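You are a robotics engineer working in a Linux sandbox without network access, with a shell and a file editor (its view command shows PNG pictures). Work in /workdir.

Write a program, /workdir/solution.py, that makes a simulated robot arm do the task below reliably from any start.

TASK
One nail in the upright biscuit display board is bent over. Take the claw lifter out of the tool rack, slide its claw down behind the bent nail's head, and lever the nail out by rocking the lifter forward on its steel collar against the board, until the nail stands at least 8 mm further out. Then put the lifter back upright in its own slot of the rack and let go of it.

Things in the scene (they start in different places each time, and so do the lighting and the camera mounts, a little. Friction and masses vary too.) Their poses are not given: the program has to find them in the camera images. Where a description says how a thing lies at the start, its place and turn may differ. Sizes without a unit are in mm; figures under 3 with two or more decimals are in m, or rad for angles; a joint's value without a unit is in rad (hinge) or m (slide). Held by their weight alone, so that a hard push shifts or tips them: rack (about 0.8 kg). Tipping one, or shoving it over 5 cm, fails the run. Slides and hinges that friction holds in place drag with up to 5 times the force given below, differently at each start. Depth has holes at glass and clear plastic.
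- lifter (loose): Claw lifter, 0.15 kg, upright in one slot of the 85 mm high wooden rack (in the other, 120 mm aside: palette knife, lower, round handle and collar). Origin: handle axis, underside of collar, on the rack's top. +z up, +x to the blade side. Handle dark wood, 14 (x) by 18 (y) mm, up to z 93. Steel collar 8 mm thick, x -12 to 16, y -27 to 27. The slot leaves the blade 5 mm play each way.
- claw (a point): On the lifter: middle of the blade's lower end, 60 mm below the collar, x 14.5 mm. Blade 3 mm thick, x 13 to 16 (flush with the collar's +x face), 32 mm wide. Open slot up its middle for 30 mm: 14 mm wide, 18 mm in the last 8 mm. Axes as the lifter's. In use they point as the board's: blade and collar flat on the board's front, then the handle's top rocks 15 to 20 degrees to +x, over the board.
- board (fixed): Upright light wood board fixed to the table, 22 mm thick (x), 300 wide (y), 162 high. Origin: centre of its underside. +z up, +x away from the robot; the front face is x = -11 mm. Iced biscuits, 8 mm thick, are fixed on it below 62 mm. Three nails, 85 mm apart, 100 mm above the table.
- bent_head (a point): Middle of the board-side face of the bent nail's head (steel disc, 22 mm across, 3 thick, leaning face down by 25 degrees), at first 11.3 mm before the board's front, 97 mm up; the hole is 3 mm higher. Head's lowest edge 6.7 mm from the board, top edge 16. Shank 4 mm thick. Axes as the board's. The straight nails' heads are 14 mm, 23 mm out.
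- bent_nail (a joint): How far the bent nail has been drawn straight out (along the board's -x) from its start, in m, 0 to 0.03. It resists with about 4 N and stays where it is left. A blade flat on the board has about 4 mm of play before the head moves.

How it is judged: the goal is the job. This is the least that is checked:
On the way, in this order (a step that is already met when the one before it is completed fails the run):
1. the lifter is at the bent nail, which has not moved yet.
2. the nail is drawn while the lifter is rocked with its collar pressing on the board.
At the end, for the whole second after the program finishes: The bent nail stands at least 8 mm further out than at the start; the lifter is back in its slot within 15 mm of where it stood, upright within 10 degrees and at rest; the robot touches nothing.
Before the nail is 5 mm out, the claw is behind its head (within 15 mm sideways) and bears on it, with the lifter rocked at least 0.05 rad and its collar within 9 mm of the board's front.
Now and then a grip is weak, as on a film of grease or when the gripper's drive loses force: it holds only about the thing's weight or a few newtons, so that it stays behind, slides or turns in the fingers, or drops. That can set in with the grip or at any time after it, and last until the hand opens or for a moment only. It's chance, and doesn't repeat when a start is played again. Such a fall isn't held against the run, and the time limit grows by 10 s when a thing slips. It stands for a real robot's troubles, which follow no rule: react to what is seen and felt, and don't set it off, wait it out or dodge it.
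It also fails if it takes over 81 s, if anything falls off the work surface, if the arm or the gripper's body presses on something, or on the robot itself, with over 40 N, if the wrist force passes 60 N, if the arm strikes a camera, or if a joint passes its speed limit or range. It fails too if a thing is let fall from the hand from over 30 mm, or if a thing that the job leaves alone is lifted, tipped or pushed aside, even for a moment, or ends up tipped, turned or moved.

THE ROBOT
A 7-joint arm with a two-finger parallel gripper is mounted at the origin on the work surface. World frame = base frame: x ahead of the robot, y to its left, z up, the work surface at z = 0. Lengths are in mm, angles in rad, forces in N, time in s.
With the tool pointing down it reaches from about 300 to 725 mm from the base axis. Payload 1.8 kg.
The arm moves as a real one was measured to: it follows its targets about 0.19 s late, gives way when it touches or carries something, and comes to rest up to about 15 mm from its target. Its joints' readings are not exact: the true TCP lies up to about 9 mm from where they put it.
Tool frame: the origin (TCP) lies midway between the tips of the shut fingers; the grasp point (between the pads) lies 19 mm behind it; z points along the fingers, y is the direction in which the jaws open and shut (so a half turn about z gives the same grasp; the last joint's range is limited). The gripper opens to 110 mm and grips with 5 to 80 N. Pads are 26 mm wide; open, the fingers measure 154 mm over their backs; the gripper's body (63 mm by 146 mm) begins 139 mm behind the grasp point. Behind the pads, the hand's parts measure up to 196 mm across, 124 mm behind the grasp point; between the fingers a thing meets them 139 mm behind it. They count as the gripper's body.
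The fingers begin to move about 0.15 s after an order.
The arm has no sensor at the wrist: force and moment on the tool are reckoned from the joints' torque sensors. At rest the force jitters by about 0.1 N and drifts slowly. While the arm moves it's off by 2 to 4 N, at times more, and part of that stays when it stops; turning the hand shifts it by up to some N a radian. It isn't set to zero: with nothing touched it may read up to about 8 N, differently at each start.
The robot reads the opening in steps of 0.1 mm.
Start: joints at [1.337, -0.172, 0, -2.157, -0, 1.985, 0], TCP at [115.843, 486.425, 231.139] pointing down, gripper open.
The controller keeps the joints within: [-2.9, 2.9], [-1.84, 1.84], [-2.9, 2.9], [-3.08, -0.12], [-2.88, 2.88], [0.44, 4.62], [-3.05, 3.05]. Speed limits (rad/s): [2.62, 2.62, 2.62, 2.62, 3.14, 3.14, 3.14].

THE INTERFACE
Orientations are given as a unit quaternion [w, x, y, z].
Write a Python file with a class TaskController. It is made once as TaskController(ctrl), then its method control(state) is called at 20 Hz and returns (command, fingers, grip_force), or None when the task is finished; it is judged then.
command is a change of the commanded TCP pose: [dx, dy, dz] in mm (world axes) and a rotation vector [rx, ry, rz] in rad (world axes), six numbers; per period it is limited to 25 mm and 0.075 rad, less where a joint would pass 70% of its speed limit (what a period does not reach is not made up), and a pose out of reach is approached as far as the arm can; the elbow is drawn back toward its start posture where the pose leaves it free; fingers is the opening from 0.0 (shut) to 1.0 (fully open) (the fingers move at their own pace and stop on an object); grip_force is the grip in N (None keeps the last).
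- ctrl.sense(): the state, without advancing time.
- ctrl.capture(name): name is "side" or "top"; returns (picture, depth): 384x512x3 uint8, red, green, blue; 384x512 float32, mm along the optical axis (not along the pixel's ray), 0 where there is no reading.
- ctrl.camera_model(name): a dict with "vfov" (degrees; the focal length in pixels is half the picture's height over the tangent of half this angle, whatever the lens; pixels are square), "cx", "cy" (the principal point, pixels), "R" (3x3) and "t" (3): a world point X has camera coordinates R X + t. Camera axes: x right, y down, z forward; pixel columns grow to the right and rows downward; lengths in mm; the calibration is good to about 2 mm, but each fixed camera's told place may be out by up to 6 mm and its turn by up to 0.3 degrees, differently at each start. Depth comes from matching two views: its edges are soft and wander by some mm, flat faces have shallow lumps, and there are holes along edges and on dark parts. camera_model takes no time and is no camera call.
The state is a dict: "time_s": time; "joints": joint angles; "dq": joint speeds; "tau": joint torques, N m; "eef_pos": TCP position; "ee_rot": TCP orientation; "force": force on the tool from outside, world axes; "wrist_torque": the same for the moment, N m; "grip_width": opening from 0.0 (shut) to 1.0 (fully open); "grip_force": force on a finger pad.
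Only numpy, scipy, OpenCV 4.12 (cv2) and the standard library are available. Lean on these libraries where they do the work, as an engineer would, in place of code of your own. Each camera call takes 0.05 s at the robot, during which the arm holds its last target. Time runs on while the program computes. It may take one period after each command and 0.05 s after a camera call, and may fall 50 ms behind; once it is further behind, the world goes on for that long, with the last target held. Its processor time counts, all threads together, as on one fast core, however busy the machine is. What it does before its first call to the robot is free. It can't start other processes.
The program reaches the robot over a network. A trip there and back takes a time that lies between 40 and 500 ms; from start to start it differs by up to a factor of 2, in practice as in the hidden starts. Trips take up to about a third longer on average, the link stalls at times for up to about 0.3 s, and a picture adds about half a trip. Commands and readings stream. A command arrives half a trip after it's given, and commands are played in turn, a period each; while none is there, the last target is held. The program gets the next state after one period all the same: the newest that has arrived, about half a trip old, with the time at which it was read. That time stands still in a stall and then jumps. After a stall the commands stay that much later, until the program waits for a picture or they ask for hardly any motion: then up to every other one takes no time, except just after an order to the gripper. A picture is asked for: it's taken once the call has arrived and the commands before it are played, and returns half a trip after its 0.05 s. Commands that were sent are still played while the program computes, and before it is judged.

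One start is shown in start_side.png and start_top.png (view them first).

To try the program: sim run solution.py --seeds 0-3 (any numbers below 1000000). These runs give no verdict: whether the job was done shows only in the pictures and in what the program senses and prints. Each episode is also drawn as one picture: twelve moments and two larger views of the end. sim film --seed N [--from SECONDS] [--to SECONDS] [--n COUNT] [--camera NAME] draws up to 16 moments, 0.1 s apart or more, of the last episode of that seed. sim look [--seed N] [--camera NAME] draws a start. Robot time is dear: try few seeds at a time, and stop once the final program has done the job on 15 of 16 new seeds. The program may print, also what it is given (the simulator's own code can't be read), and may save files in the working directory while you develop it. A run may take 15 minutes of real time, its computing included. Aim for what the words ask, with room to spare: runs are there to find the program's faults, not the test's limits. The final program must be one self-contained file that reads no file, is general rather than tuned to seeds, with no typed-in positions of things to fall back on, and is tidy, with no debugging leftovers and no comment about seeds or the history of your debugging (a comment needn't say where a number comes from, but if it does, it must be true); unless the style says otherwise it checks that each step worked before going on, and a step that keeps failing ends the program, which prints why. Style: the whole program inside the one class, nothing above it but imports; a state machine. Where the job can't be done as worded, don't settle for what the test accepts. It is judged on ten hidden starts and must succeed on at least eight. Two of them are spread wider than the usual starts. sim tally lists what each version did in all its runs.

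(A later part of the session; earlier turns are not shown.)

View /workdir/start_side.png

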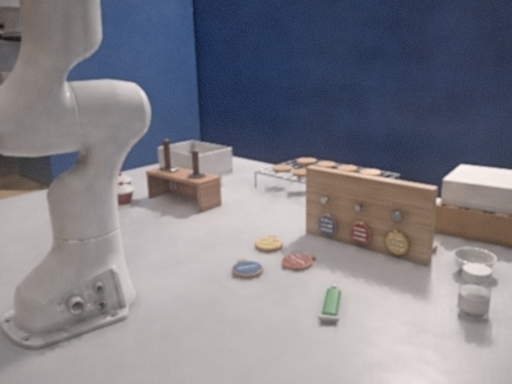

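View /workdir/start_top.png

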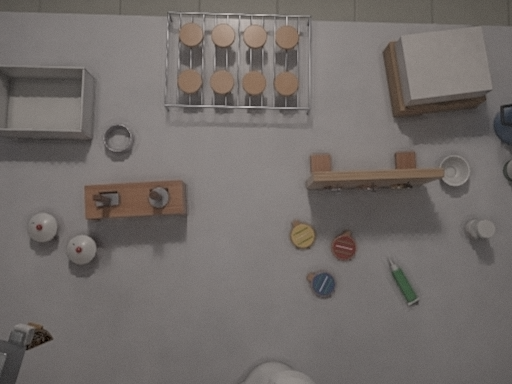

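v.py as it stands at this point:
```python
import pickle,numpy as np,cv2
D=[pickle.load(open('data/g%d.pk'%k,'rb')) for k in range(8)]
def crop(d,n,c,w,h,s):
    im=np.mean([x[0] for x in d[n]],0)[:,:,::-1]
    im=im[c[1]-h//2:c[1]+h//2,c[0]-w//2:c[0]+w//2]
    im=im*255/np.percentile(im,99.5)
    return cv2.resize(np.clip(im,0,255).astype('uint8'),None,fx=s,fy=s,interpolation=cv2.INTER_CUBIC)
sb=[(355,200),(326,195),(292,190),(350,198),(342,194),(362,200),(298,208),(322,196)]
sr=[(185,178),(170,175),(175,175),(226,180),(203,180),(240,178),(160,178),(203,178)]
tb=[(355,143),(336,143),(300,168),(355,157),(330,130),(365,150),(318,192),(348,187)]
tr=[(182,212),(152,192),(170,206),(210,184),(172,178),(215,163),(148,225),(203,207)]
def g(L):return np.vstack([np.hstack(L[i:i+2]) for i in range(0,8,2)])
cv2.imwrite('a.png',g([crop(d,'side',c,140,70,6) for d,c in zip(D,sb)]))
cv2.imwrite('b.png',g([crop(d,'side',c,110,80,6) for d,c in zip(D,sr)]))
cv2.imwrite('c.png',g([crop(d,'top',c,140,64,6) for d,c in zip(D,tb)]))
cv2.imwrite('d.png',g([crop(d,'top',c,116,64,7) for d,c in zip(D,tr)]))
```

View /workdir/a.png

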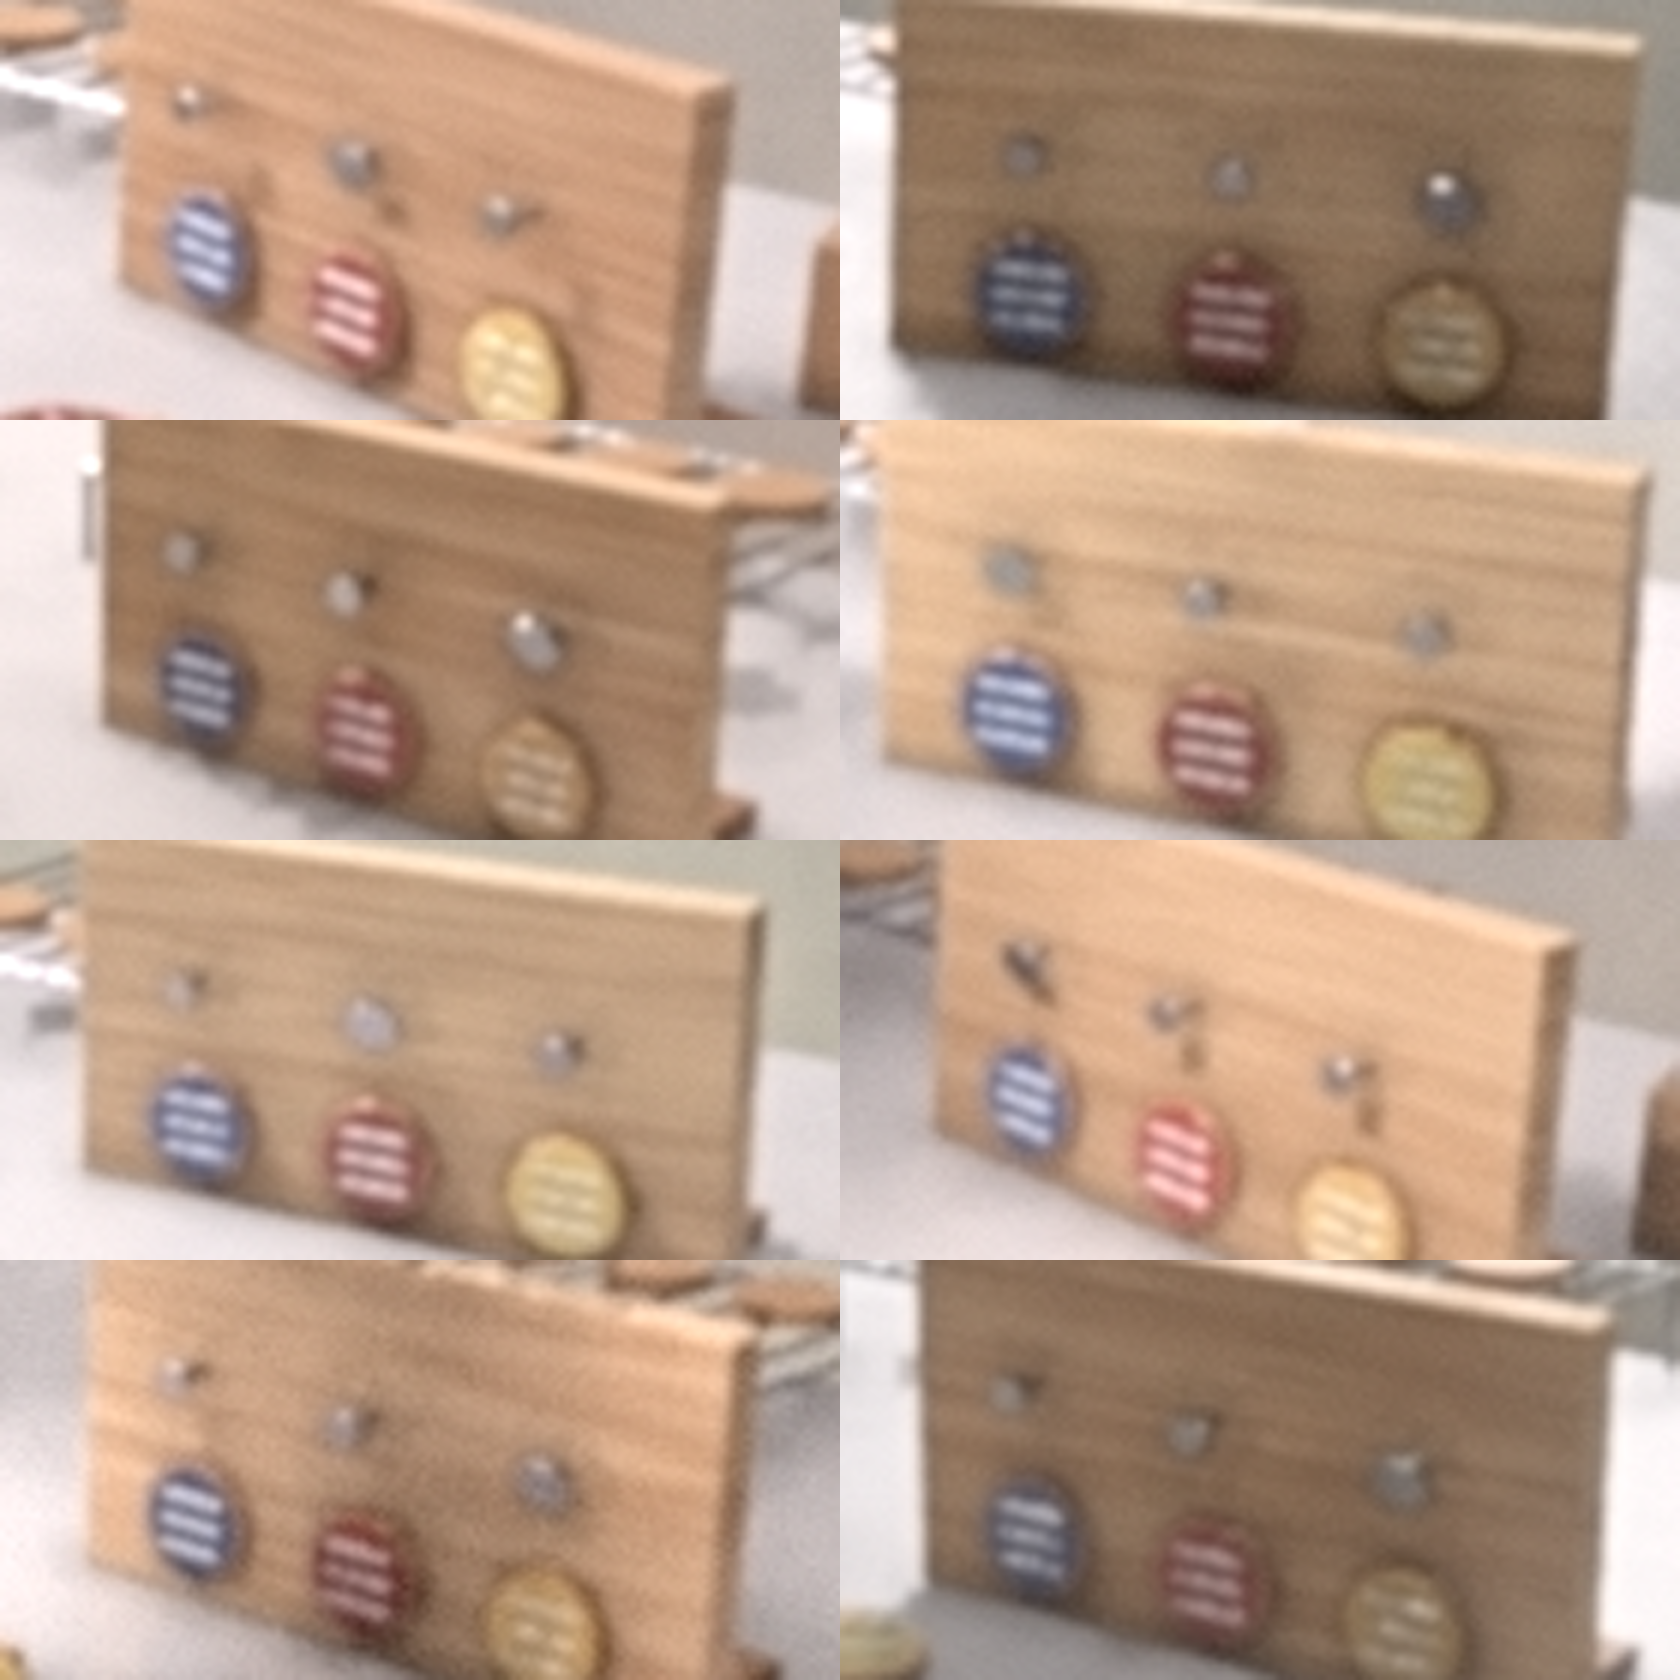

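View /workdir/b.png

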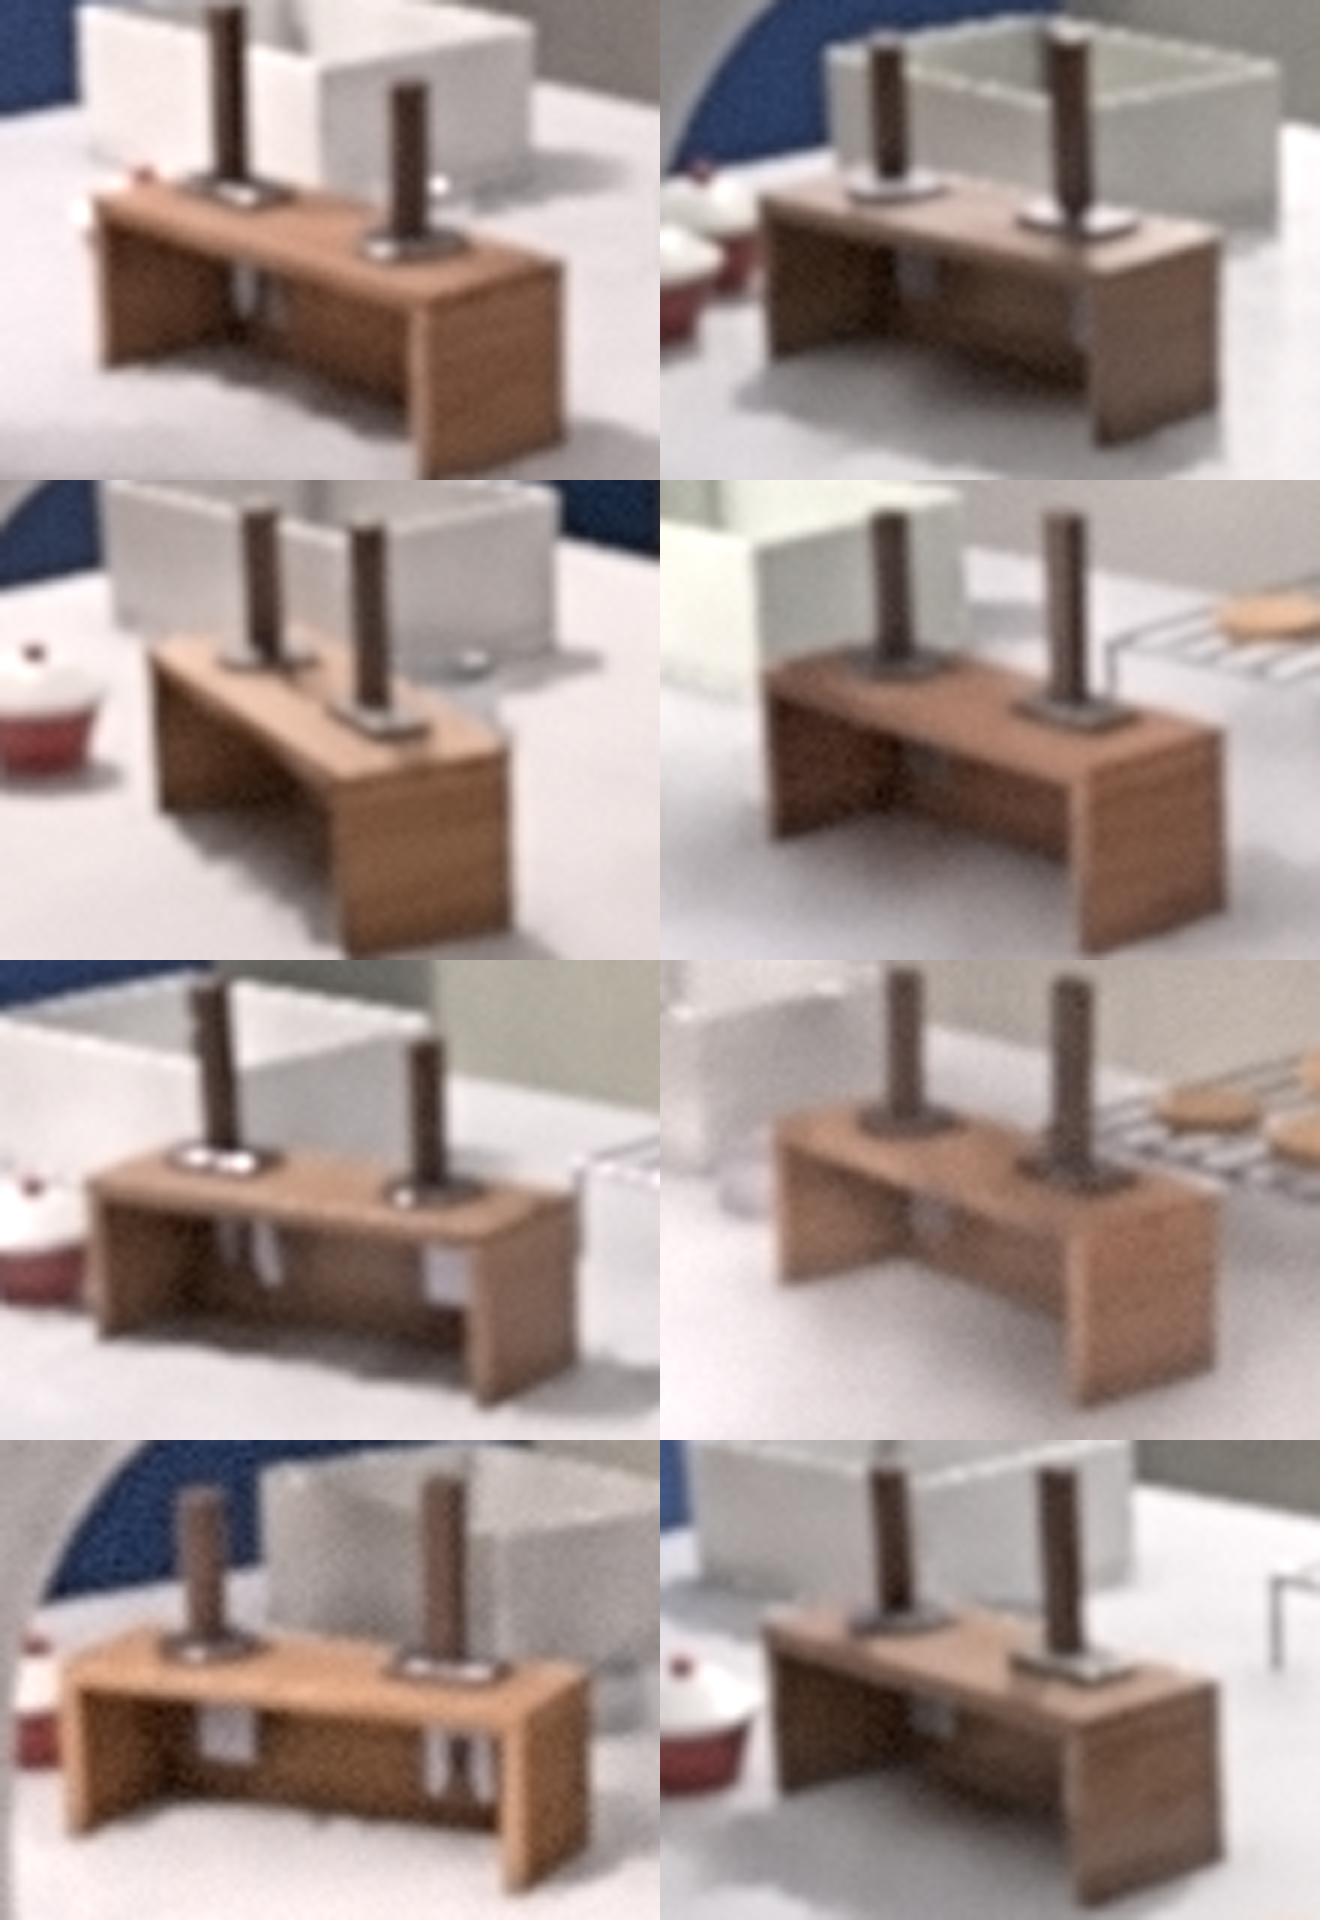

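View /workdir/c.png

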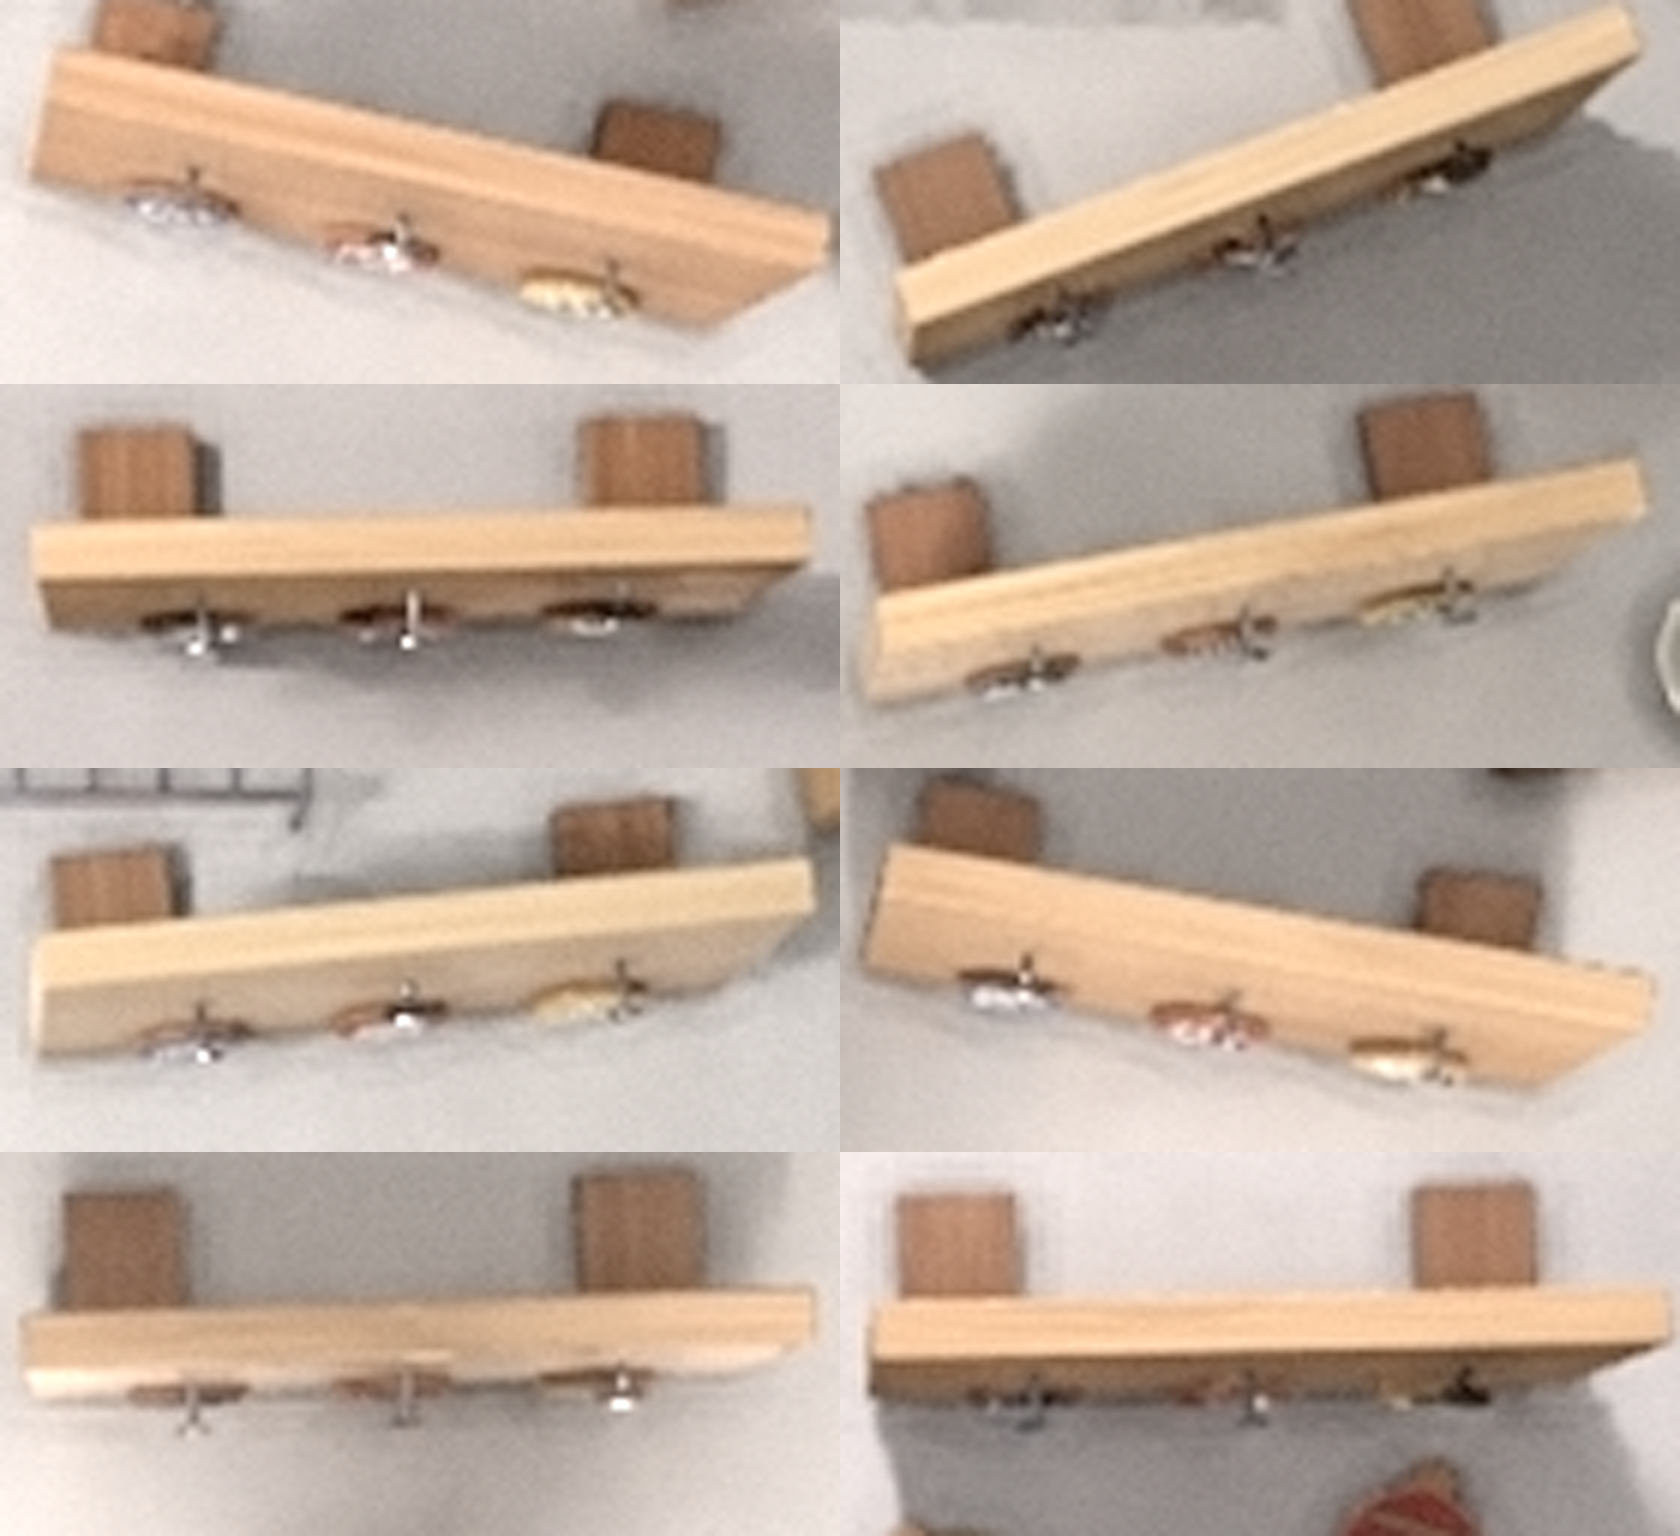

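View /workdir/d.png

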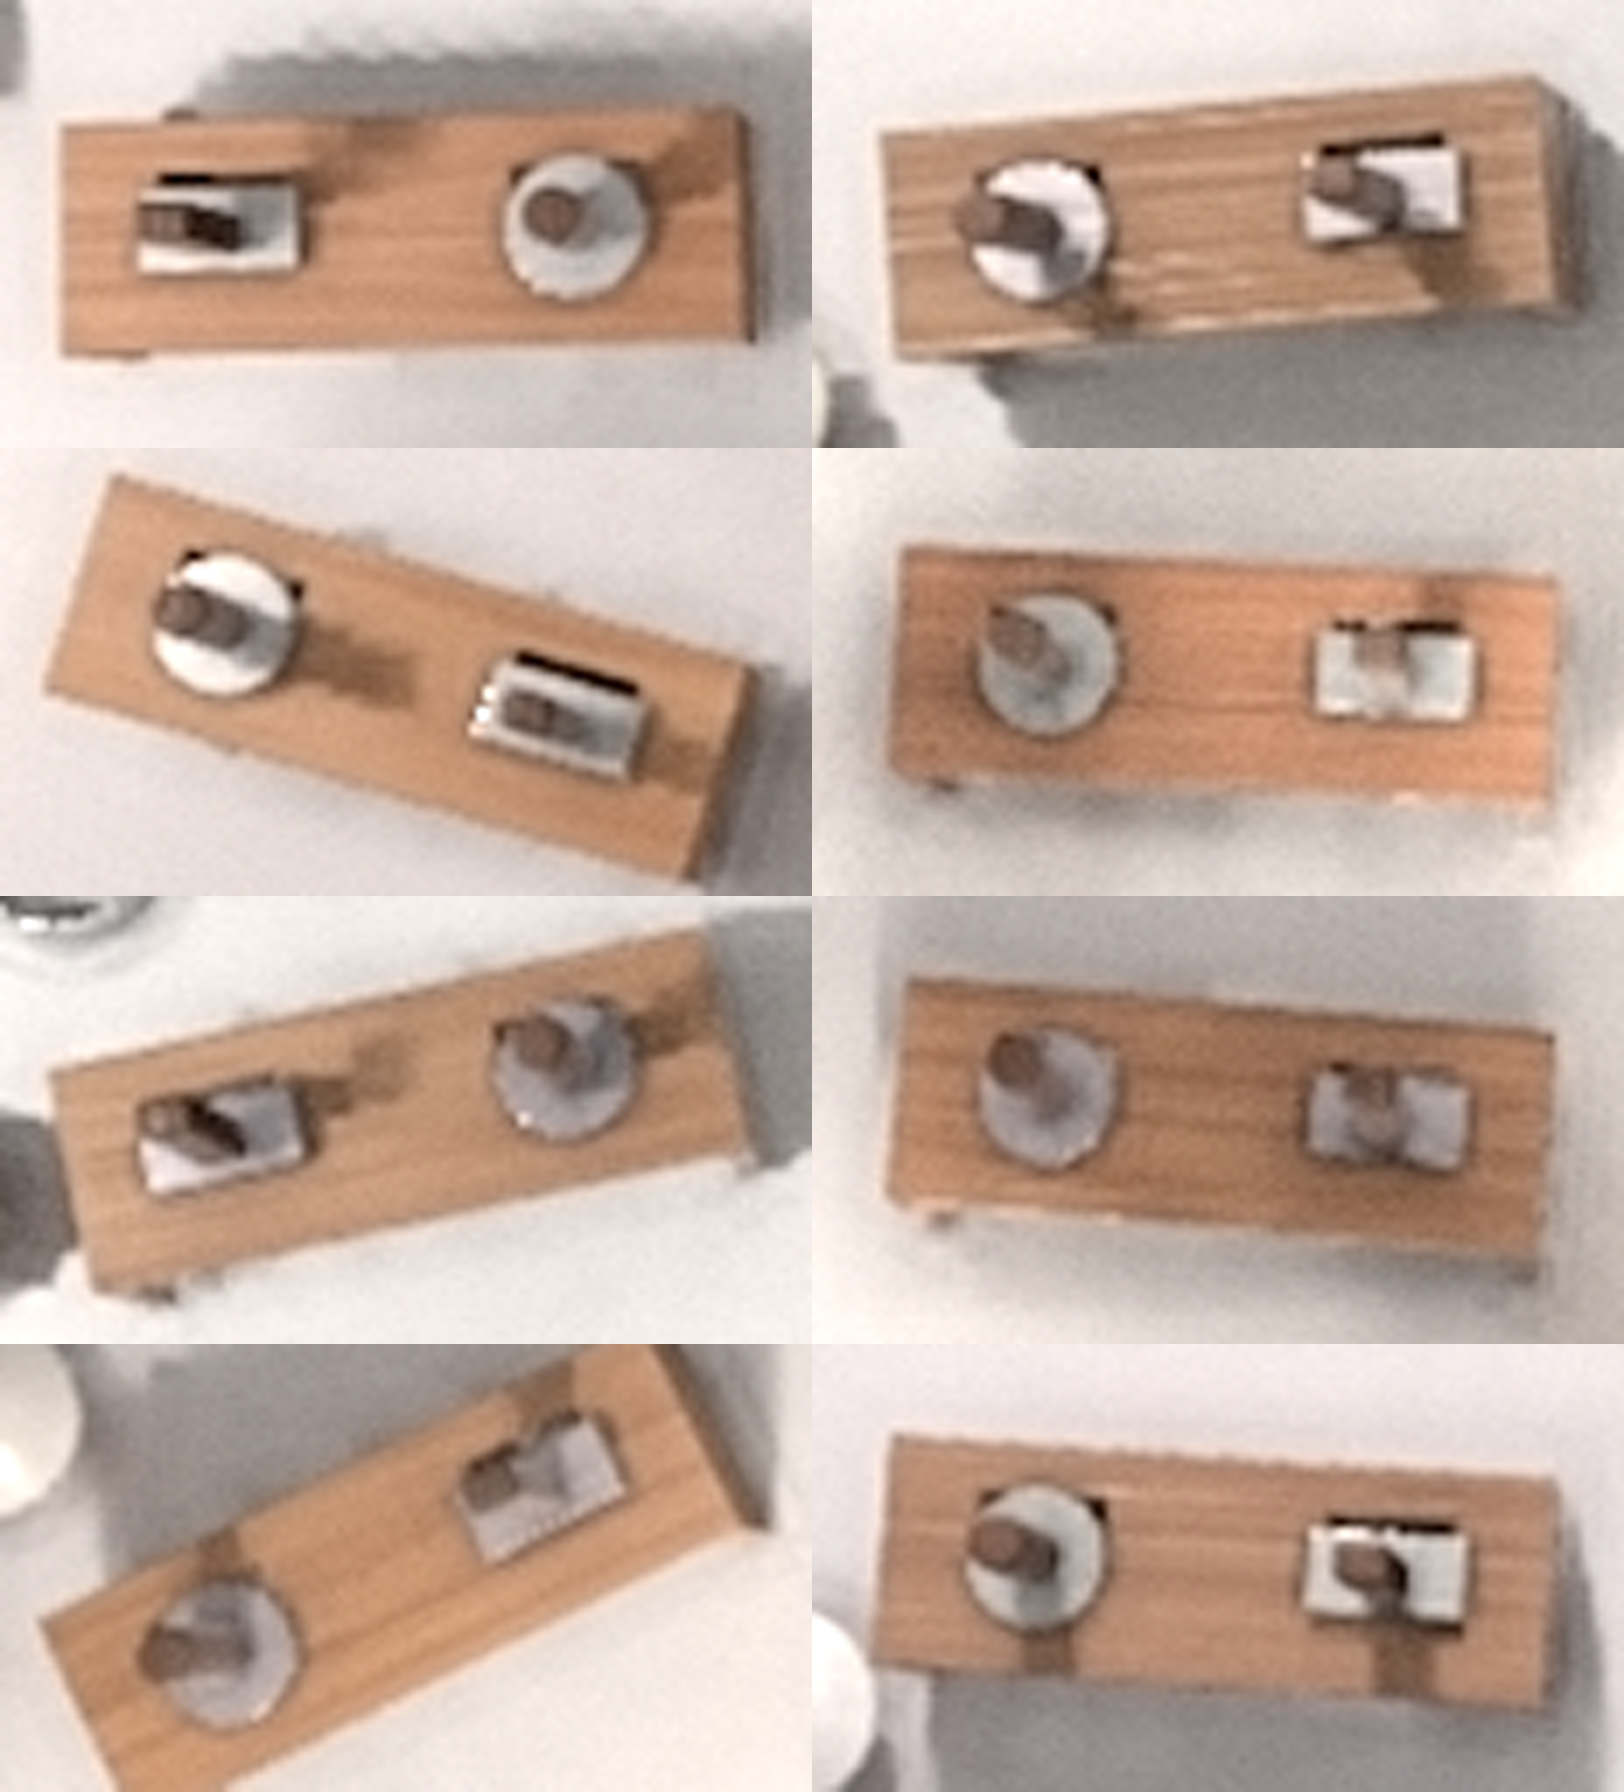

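```bash
cd /workdir; cat > ex1.py <<'E'
import numpy as np, pickle
from scipy.spatial.transform import Rotation as Ro
class TaskController:
    def __init__(s, ctrl):
        s.c=ctrl; s.g=s.run(); s.log=[]; s.pics=[]
        s.st=ctrl.sense(); s.p=s.st['eef_pos'].copy(); s.R=s.rot(); s.f=1.
    def rot(s): return Ro.from_quat(np.roll(s.st['ee_rot'],-1))
    def control(s, st):
        s.st=st; s.log.append((st,s.p.copy(),s.R.as_quat()))
        r=next(s.g,None)
        if r is None: pickle.dump((s.log,s.pics,{n:s.c.camera_model(n) for n in('side','top')}),open('/workdir/data/ex1.pk','wb'))
        return r
    def go(s,p,R,T,w=1.0):
        n=int(T*20);p0=s.p.copy();R0=s.R;rv=(R*R0.inv()).as_rotvec()
        for i in range(1,n+1):
            a=i/n;a=a*a*(3-2*a)
            pn=p0+a*(np.array(p)-p0);Rn=Ro.from_rotvec(a*rv)*R0
            c=np.r_[pn-s.p,(Rn*s.R.inv()).as_rotvec()];s.p=pn;s.R=Rn
            yield c,s.f,40
        for i in range(int(w*20)): yield np.zeros(6),s.f,40
        print(round(s.st['time_s'],2),(s.st['eef_pos']-s.p).round(1),(s.rot()*s.R.inv()).as_rotvec().round(3),s.st['force'].round(1),s.st['joints'].round(2))
    def pic(s): s.pics.append((s.st,s.c.capture('side'),s.c.capture('top')))
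    def run(s):
        def D(y,t=0): return Ro.from_euler('y',t)*Ro.from_euler('z',y)*Ro.from_euler('x',np.pi)
        s.pic()
        yield from s.go([300,400,260],D(np.pi/2),1.5);s.pic()
        s.f=0
        yield from s.go([300,400,260],D(np.pi/2),.1);s.pic()
        yield from s.go([450,230,230],D(np.pi/2),1.5);s.pic()
        s.f=.5
        yield from s.go([450,230,230],D(np.pi/2),.1);s.pic()
        s.f=0
        yield from s.go([450,230,230],D(np.pi/2,-.5),1);s.pic()
        yield from s.go([450,-100,230],D(np.pi/2),2);s.pic()
        for ax in range(3):
            p=s.p.copy();p[ax]+=30
            yield from s.go(p,s.R,3,.6)
            p[ax]-=30
            yield from s.go(p,s.R,3,.6)
        yield from s.go(s.p,D(np.pi/2,.35),2);s.pic()
        yield from s.go(s.p,D(np.pi/2,0),2)
        s.f=.5
        yield from s.go([250,-350,230],D(0),2);s.pic()
E
sim run ex1.py --seeds 0; cat > v.py <<'E'
import pickle,numpy as np,cv2
log,pics,M=pickle.load(open('data/ex1.pk','rb'))
def pr(m,X):
    c=m['R']@X+m['t'];f=192/np.tan(np.radians(m['vfov']/2));return np.array([m['cx']+f*c[0]/c[2],m['cy']+f*c[1]/c[2]])
for k,n in((1,'side'),(2,'top')):
    L=[]
    for p in pics:
        u=pr(M[n],p[0]['eef_pos']).round().astype(int)
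        im=np.pad(p[k][0][:,:,::-1],((200,200),(200,200),(0,0)))
        oy=90 if k==1 else 60
        c=cv2.resize(im[u[1]+200-oy:u[1]+320-oy,u[0]+140:u[0]+260],None,fx=4,fy=4,interpolation=2)
        cv2.circle(c,(242,oy*4+2),3,(0,255,0),-1);L.append(c)
    cv2.imwrite('e_%s.png'%n,np.vstack([np.hstack(L[i:i+3]) for i in(0,3,6)]))
E
python3 v.py
```

View /workdir/e_side.png

View /workdir/e_top.png

```text
seed 0: ran (47.83 s, 0.05 s of it while the program computed)
  peaks (forces smoothed over 0.04 s; joint_speed as a share of its limit): {'wrist_N': 1.48, 'joint_speed': 0.29}
  printed:
    2.88 [ 0.2  3.3 -1.3] [ 0.021 -0.005 -0.013] [-0.5  3.2 -5.9] [ 1.1  -0.2  -0.16 -2.12 -0.03  1.94 -0.61]
    4.38 [ 2.4  1.7 -1.3] [ 0.015 -0.014 -0.012] [-0.2  3.7 -5.6] [ 1.05 -0.2  -0.12 -2.12 -0.03  1.94 -0.61]
    7.26 [-5.6 -2.3  0.6] [-0.004  0.01  -0.012] [-0.7  4.4 -4.9] [ 0.7  -0.17 -0.21 -2.15 -0.04  1.97 -1.06]
    8.75 [-4.3 -4.9  0.5] [-0.013  0.005 -0.01 ] [ 0.   4.1 -4.6] [ 0.63 -0.16 -0.15 -2.15 -0.04  1.97 -1.06]
    11.15 [ 0.3  2.3 -2.4] [-0.003  0.025  0.002] [ 0.   3.8 -4.4] [ 0.49 -0.49  0.1  -2.63 -0.37  2.51 -0.73]
    14.57 [ 3.3 -2.2 -2. ] [-0.015 -0.018 -0.007] [-0.9  3.2 -3.9] [ 0.13 -0.31 -0.31 -2.3  -0.12  2.02 -1.69]
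    18.57 [ 1.3 -2.9 -2.1] [-0.018 -0.013 -0.008] [-0.8  2.4 -4.6] [-0.1  -0.21 -0.09 -2.21 -0.04  2.02 -1.74]
    22.18 [10.7 -5.2 -2.3] [-0.017 -0.005 -0.008] [ 1.1  4.1 -4.4] [-0.17 -0.26 -0.04 -2.26 -0.03  2.01 -1.76]
    25.77 [10.5 -8.2 -2.4] [-0.014 -0.006  0.015] [-0.1  1.8 -3.8] [-0.18 -0.28  0.01 -2.28 -0.01  2.01 -1.74]
    29.38 [ 6.5  1.1 -2.4] [-0.005 -0.008 -0.01 ] [ 0.6  4.1 -4.4] [-0.19 -0.28 -0.02 -2.28 -0.01  2.01 -1.77]
    32.98 [ 7.4 -1.3 -6.1] [-0.006 -0.01  -0.01 ] [-0.5  2.7 -4.2] [-0.2  -0.29 -0.02 -2.22 -0.01  1.94 -1.77]
    36.57 [-2.2  0.5  3.1] [-0.002  0.015 -0.01 ] [-0.1  2.5 -2.2] [-0.2  -0.28 -0.01 -2.26 -0.01  1.97 -1.77]
    39.57 [ 2.9  3.2 -4. ] [ 0.021 -0.022  0.008] [-0.5  4.4 -4.3] [-0.2   0.07  0.02 -1.87 -0.04  1.61 -1.75]
    42.97 [ 1.1 -2.2 -0.3] [-0.014  0.025 -0.006] [ 1.2  2.  -4.7] [-0.2  -0.26 -0.01 -2.25 -0.02  1.96 -1.76]
    45.98 [-1.8  6.  -0.3] [0.011 0.003 0.014] [ 6.7 -1.9 -4.7] [-0.81 -0.4  -0.13 -2.38 -0.05  1.97 -0.92]
seed 0 drawn, picture: /workdir/pics/film_9_0.png
1 run
```

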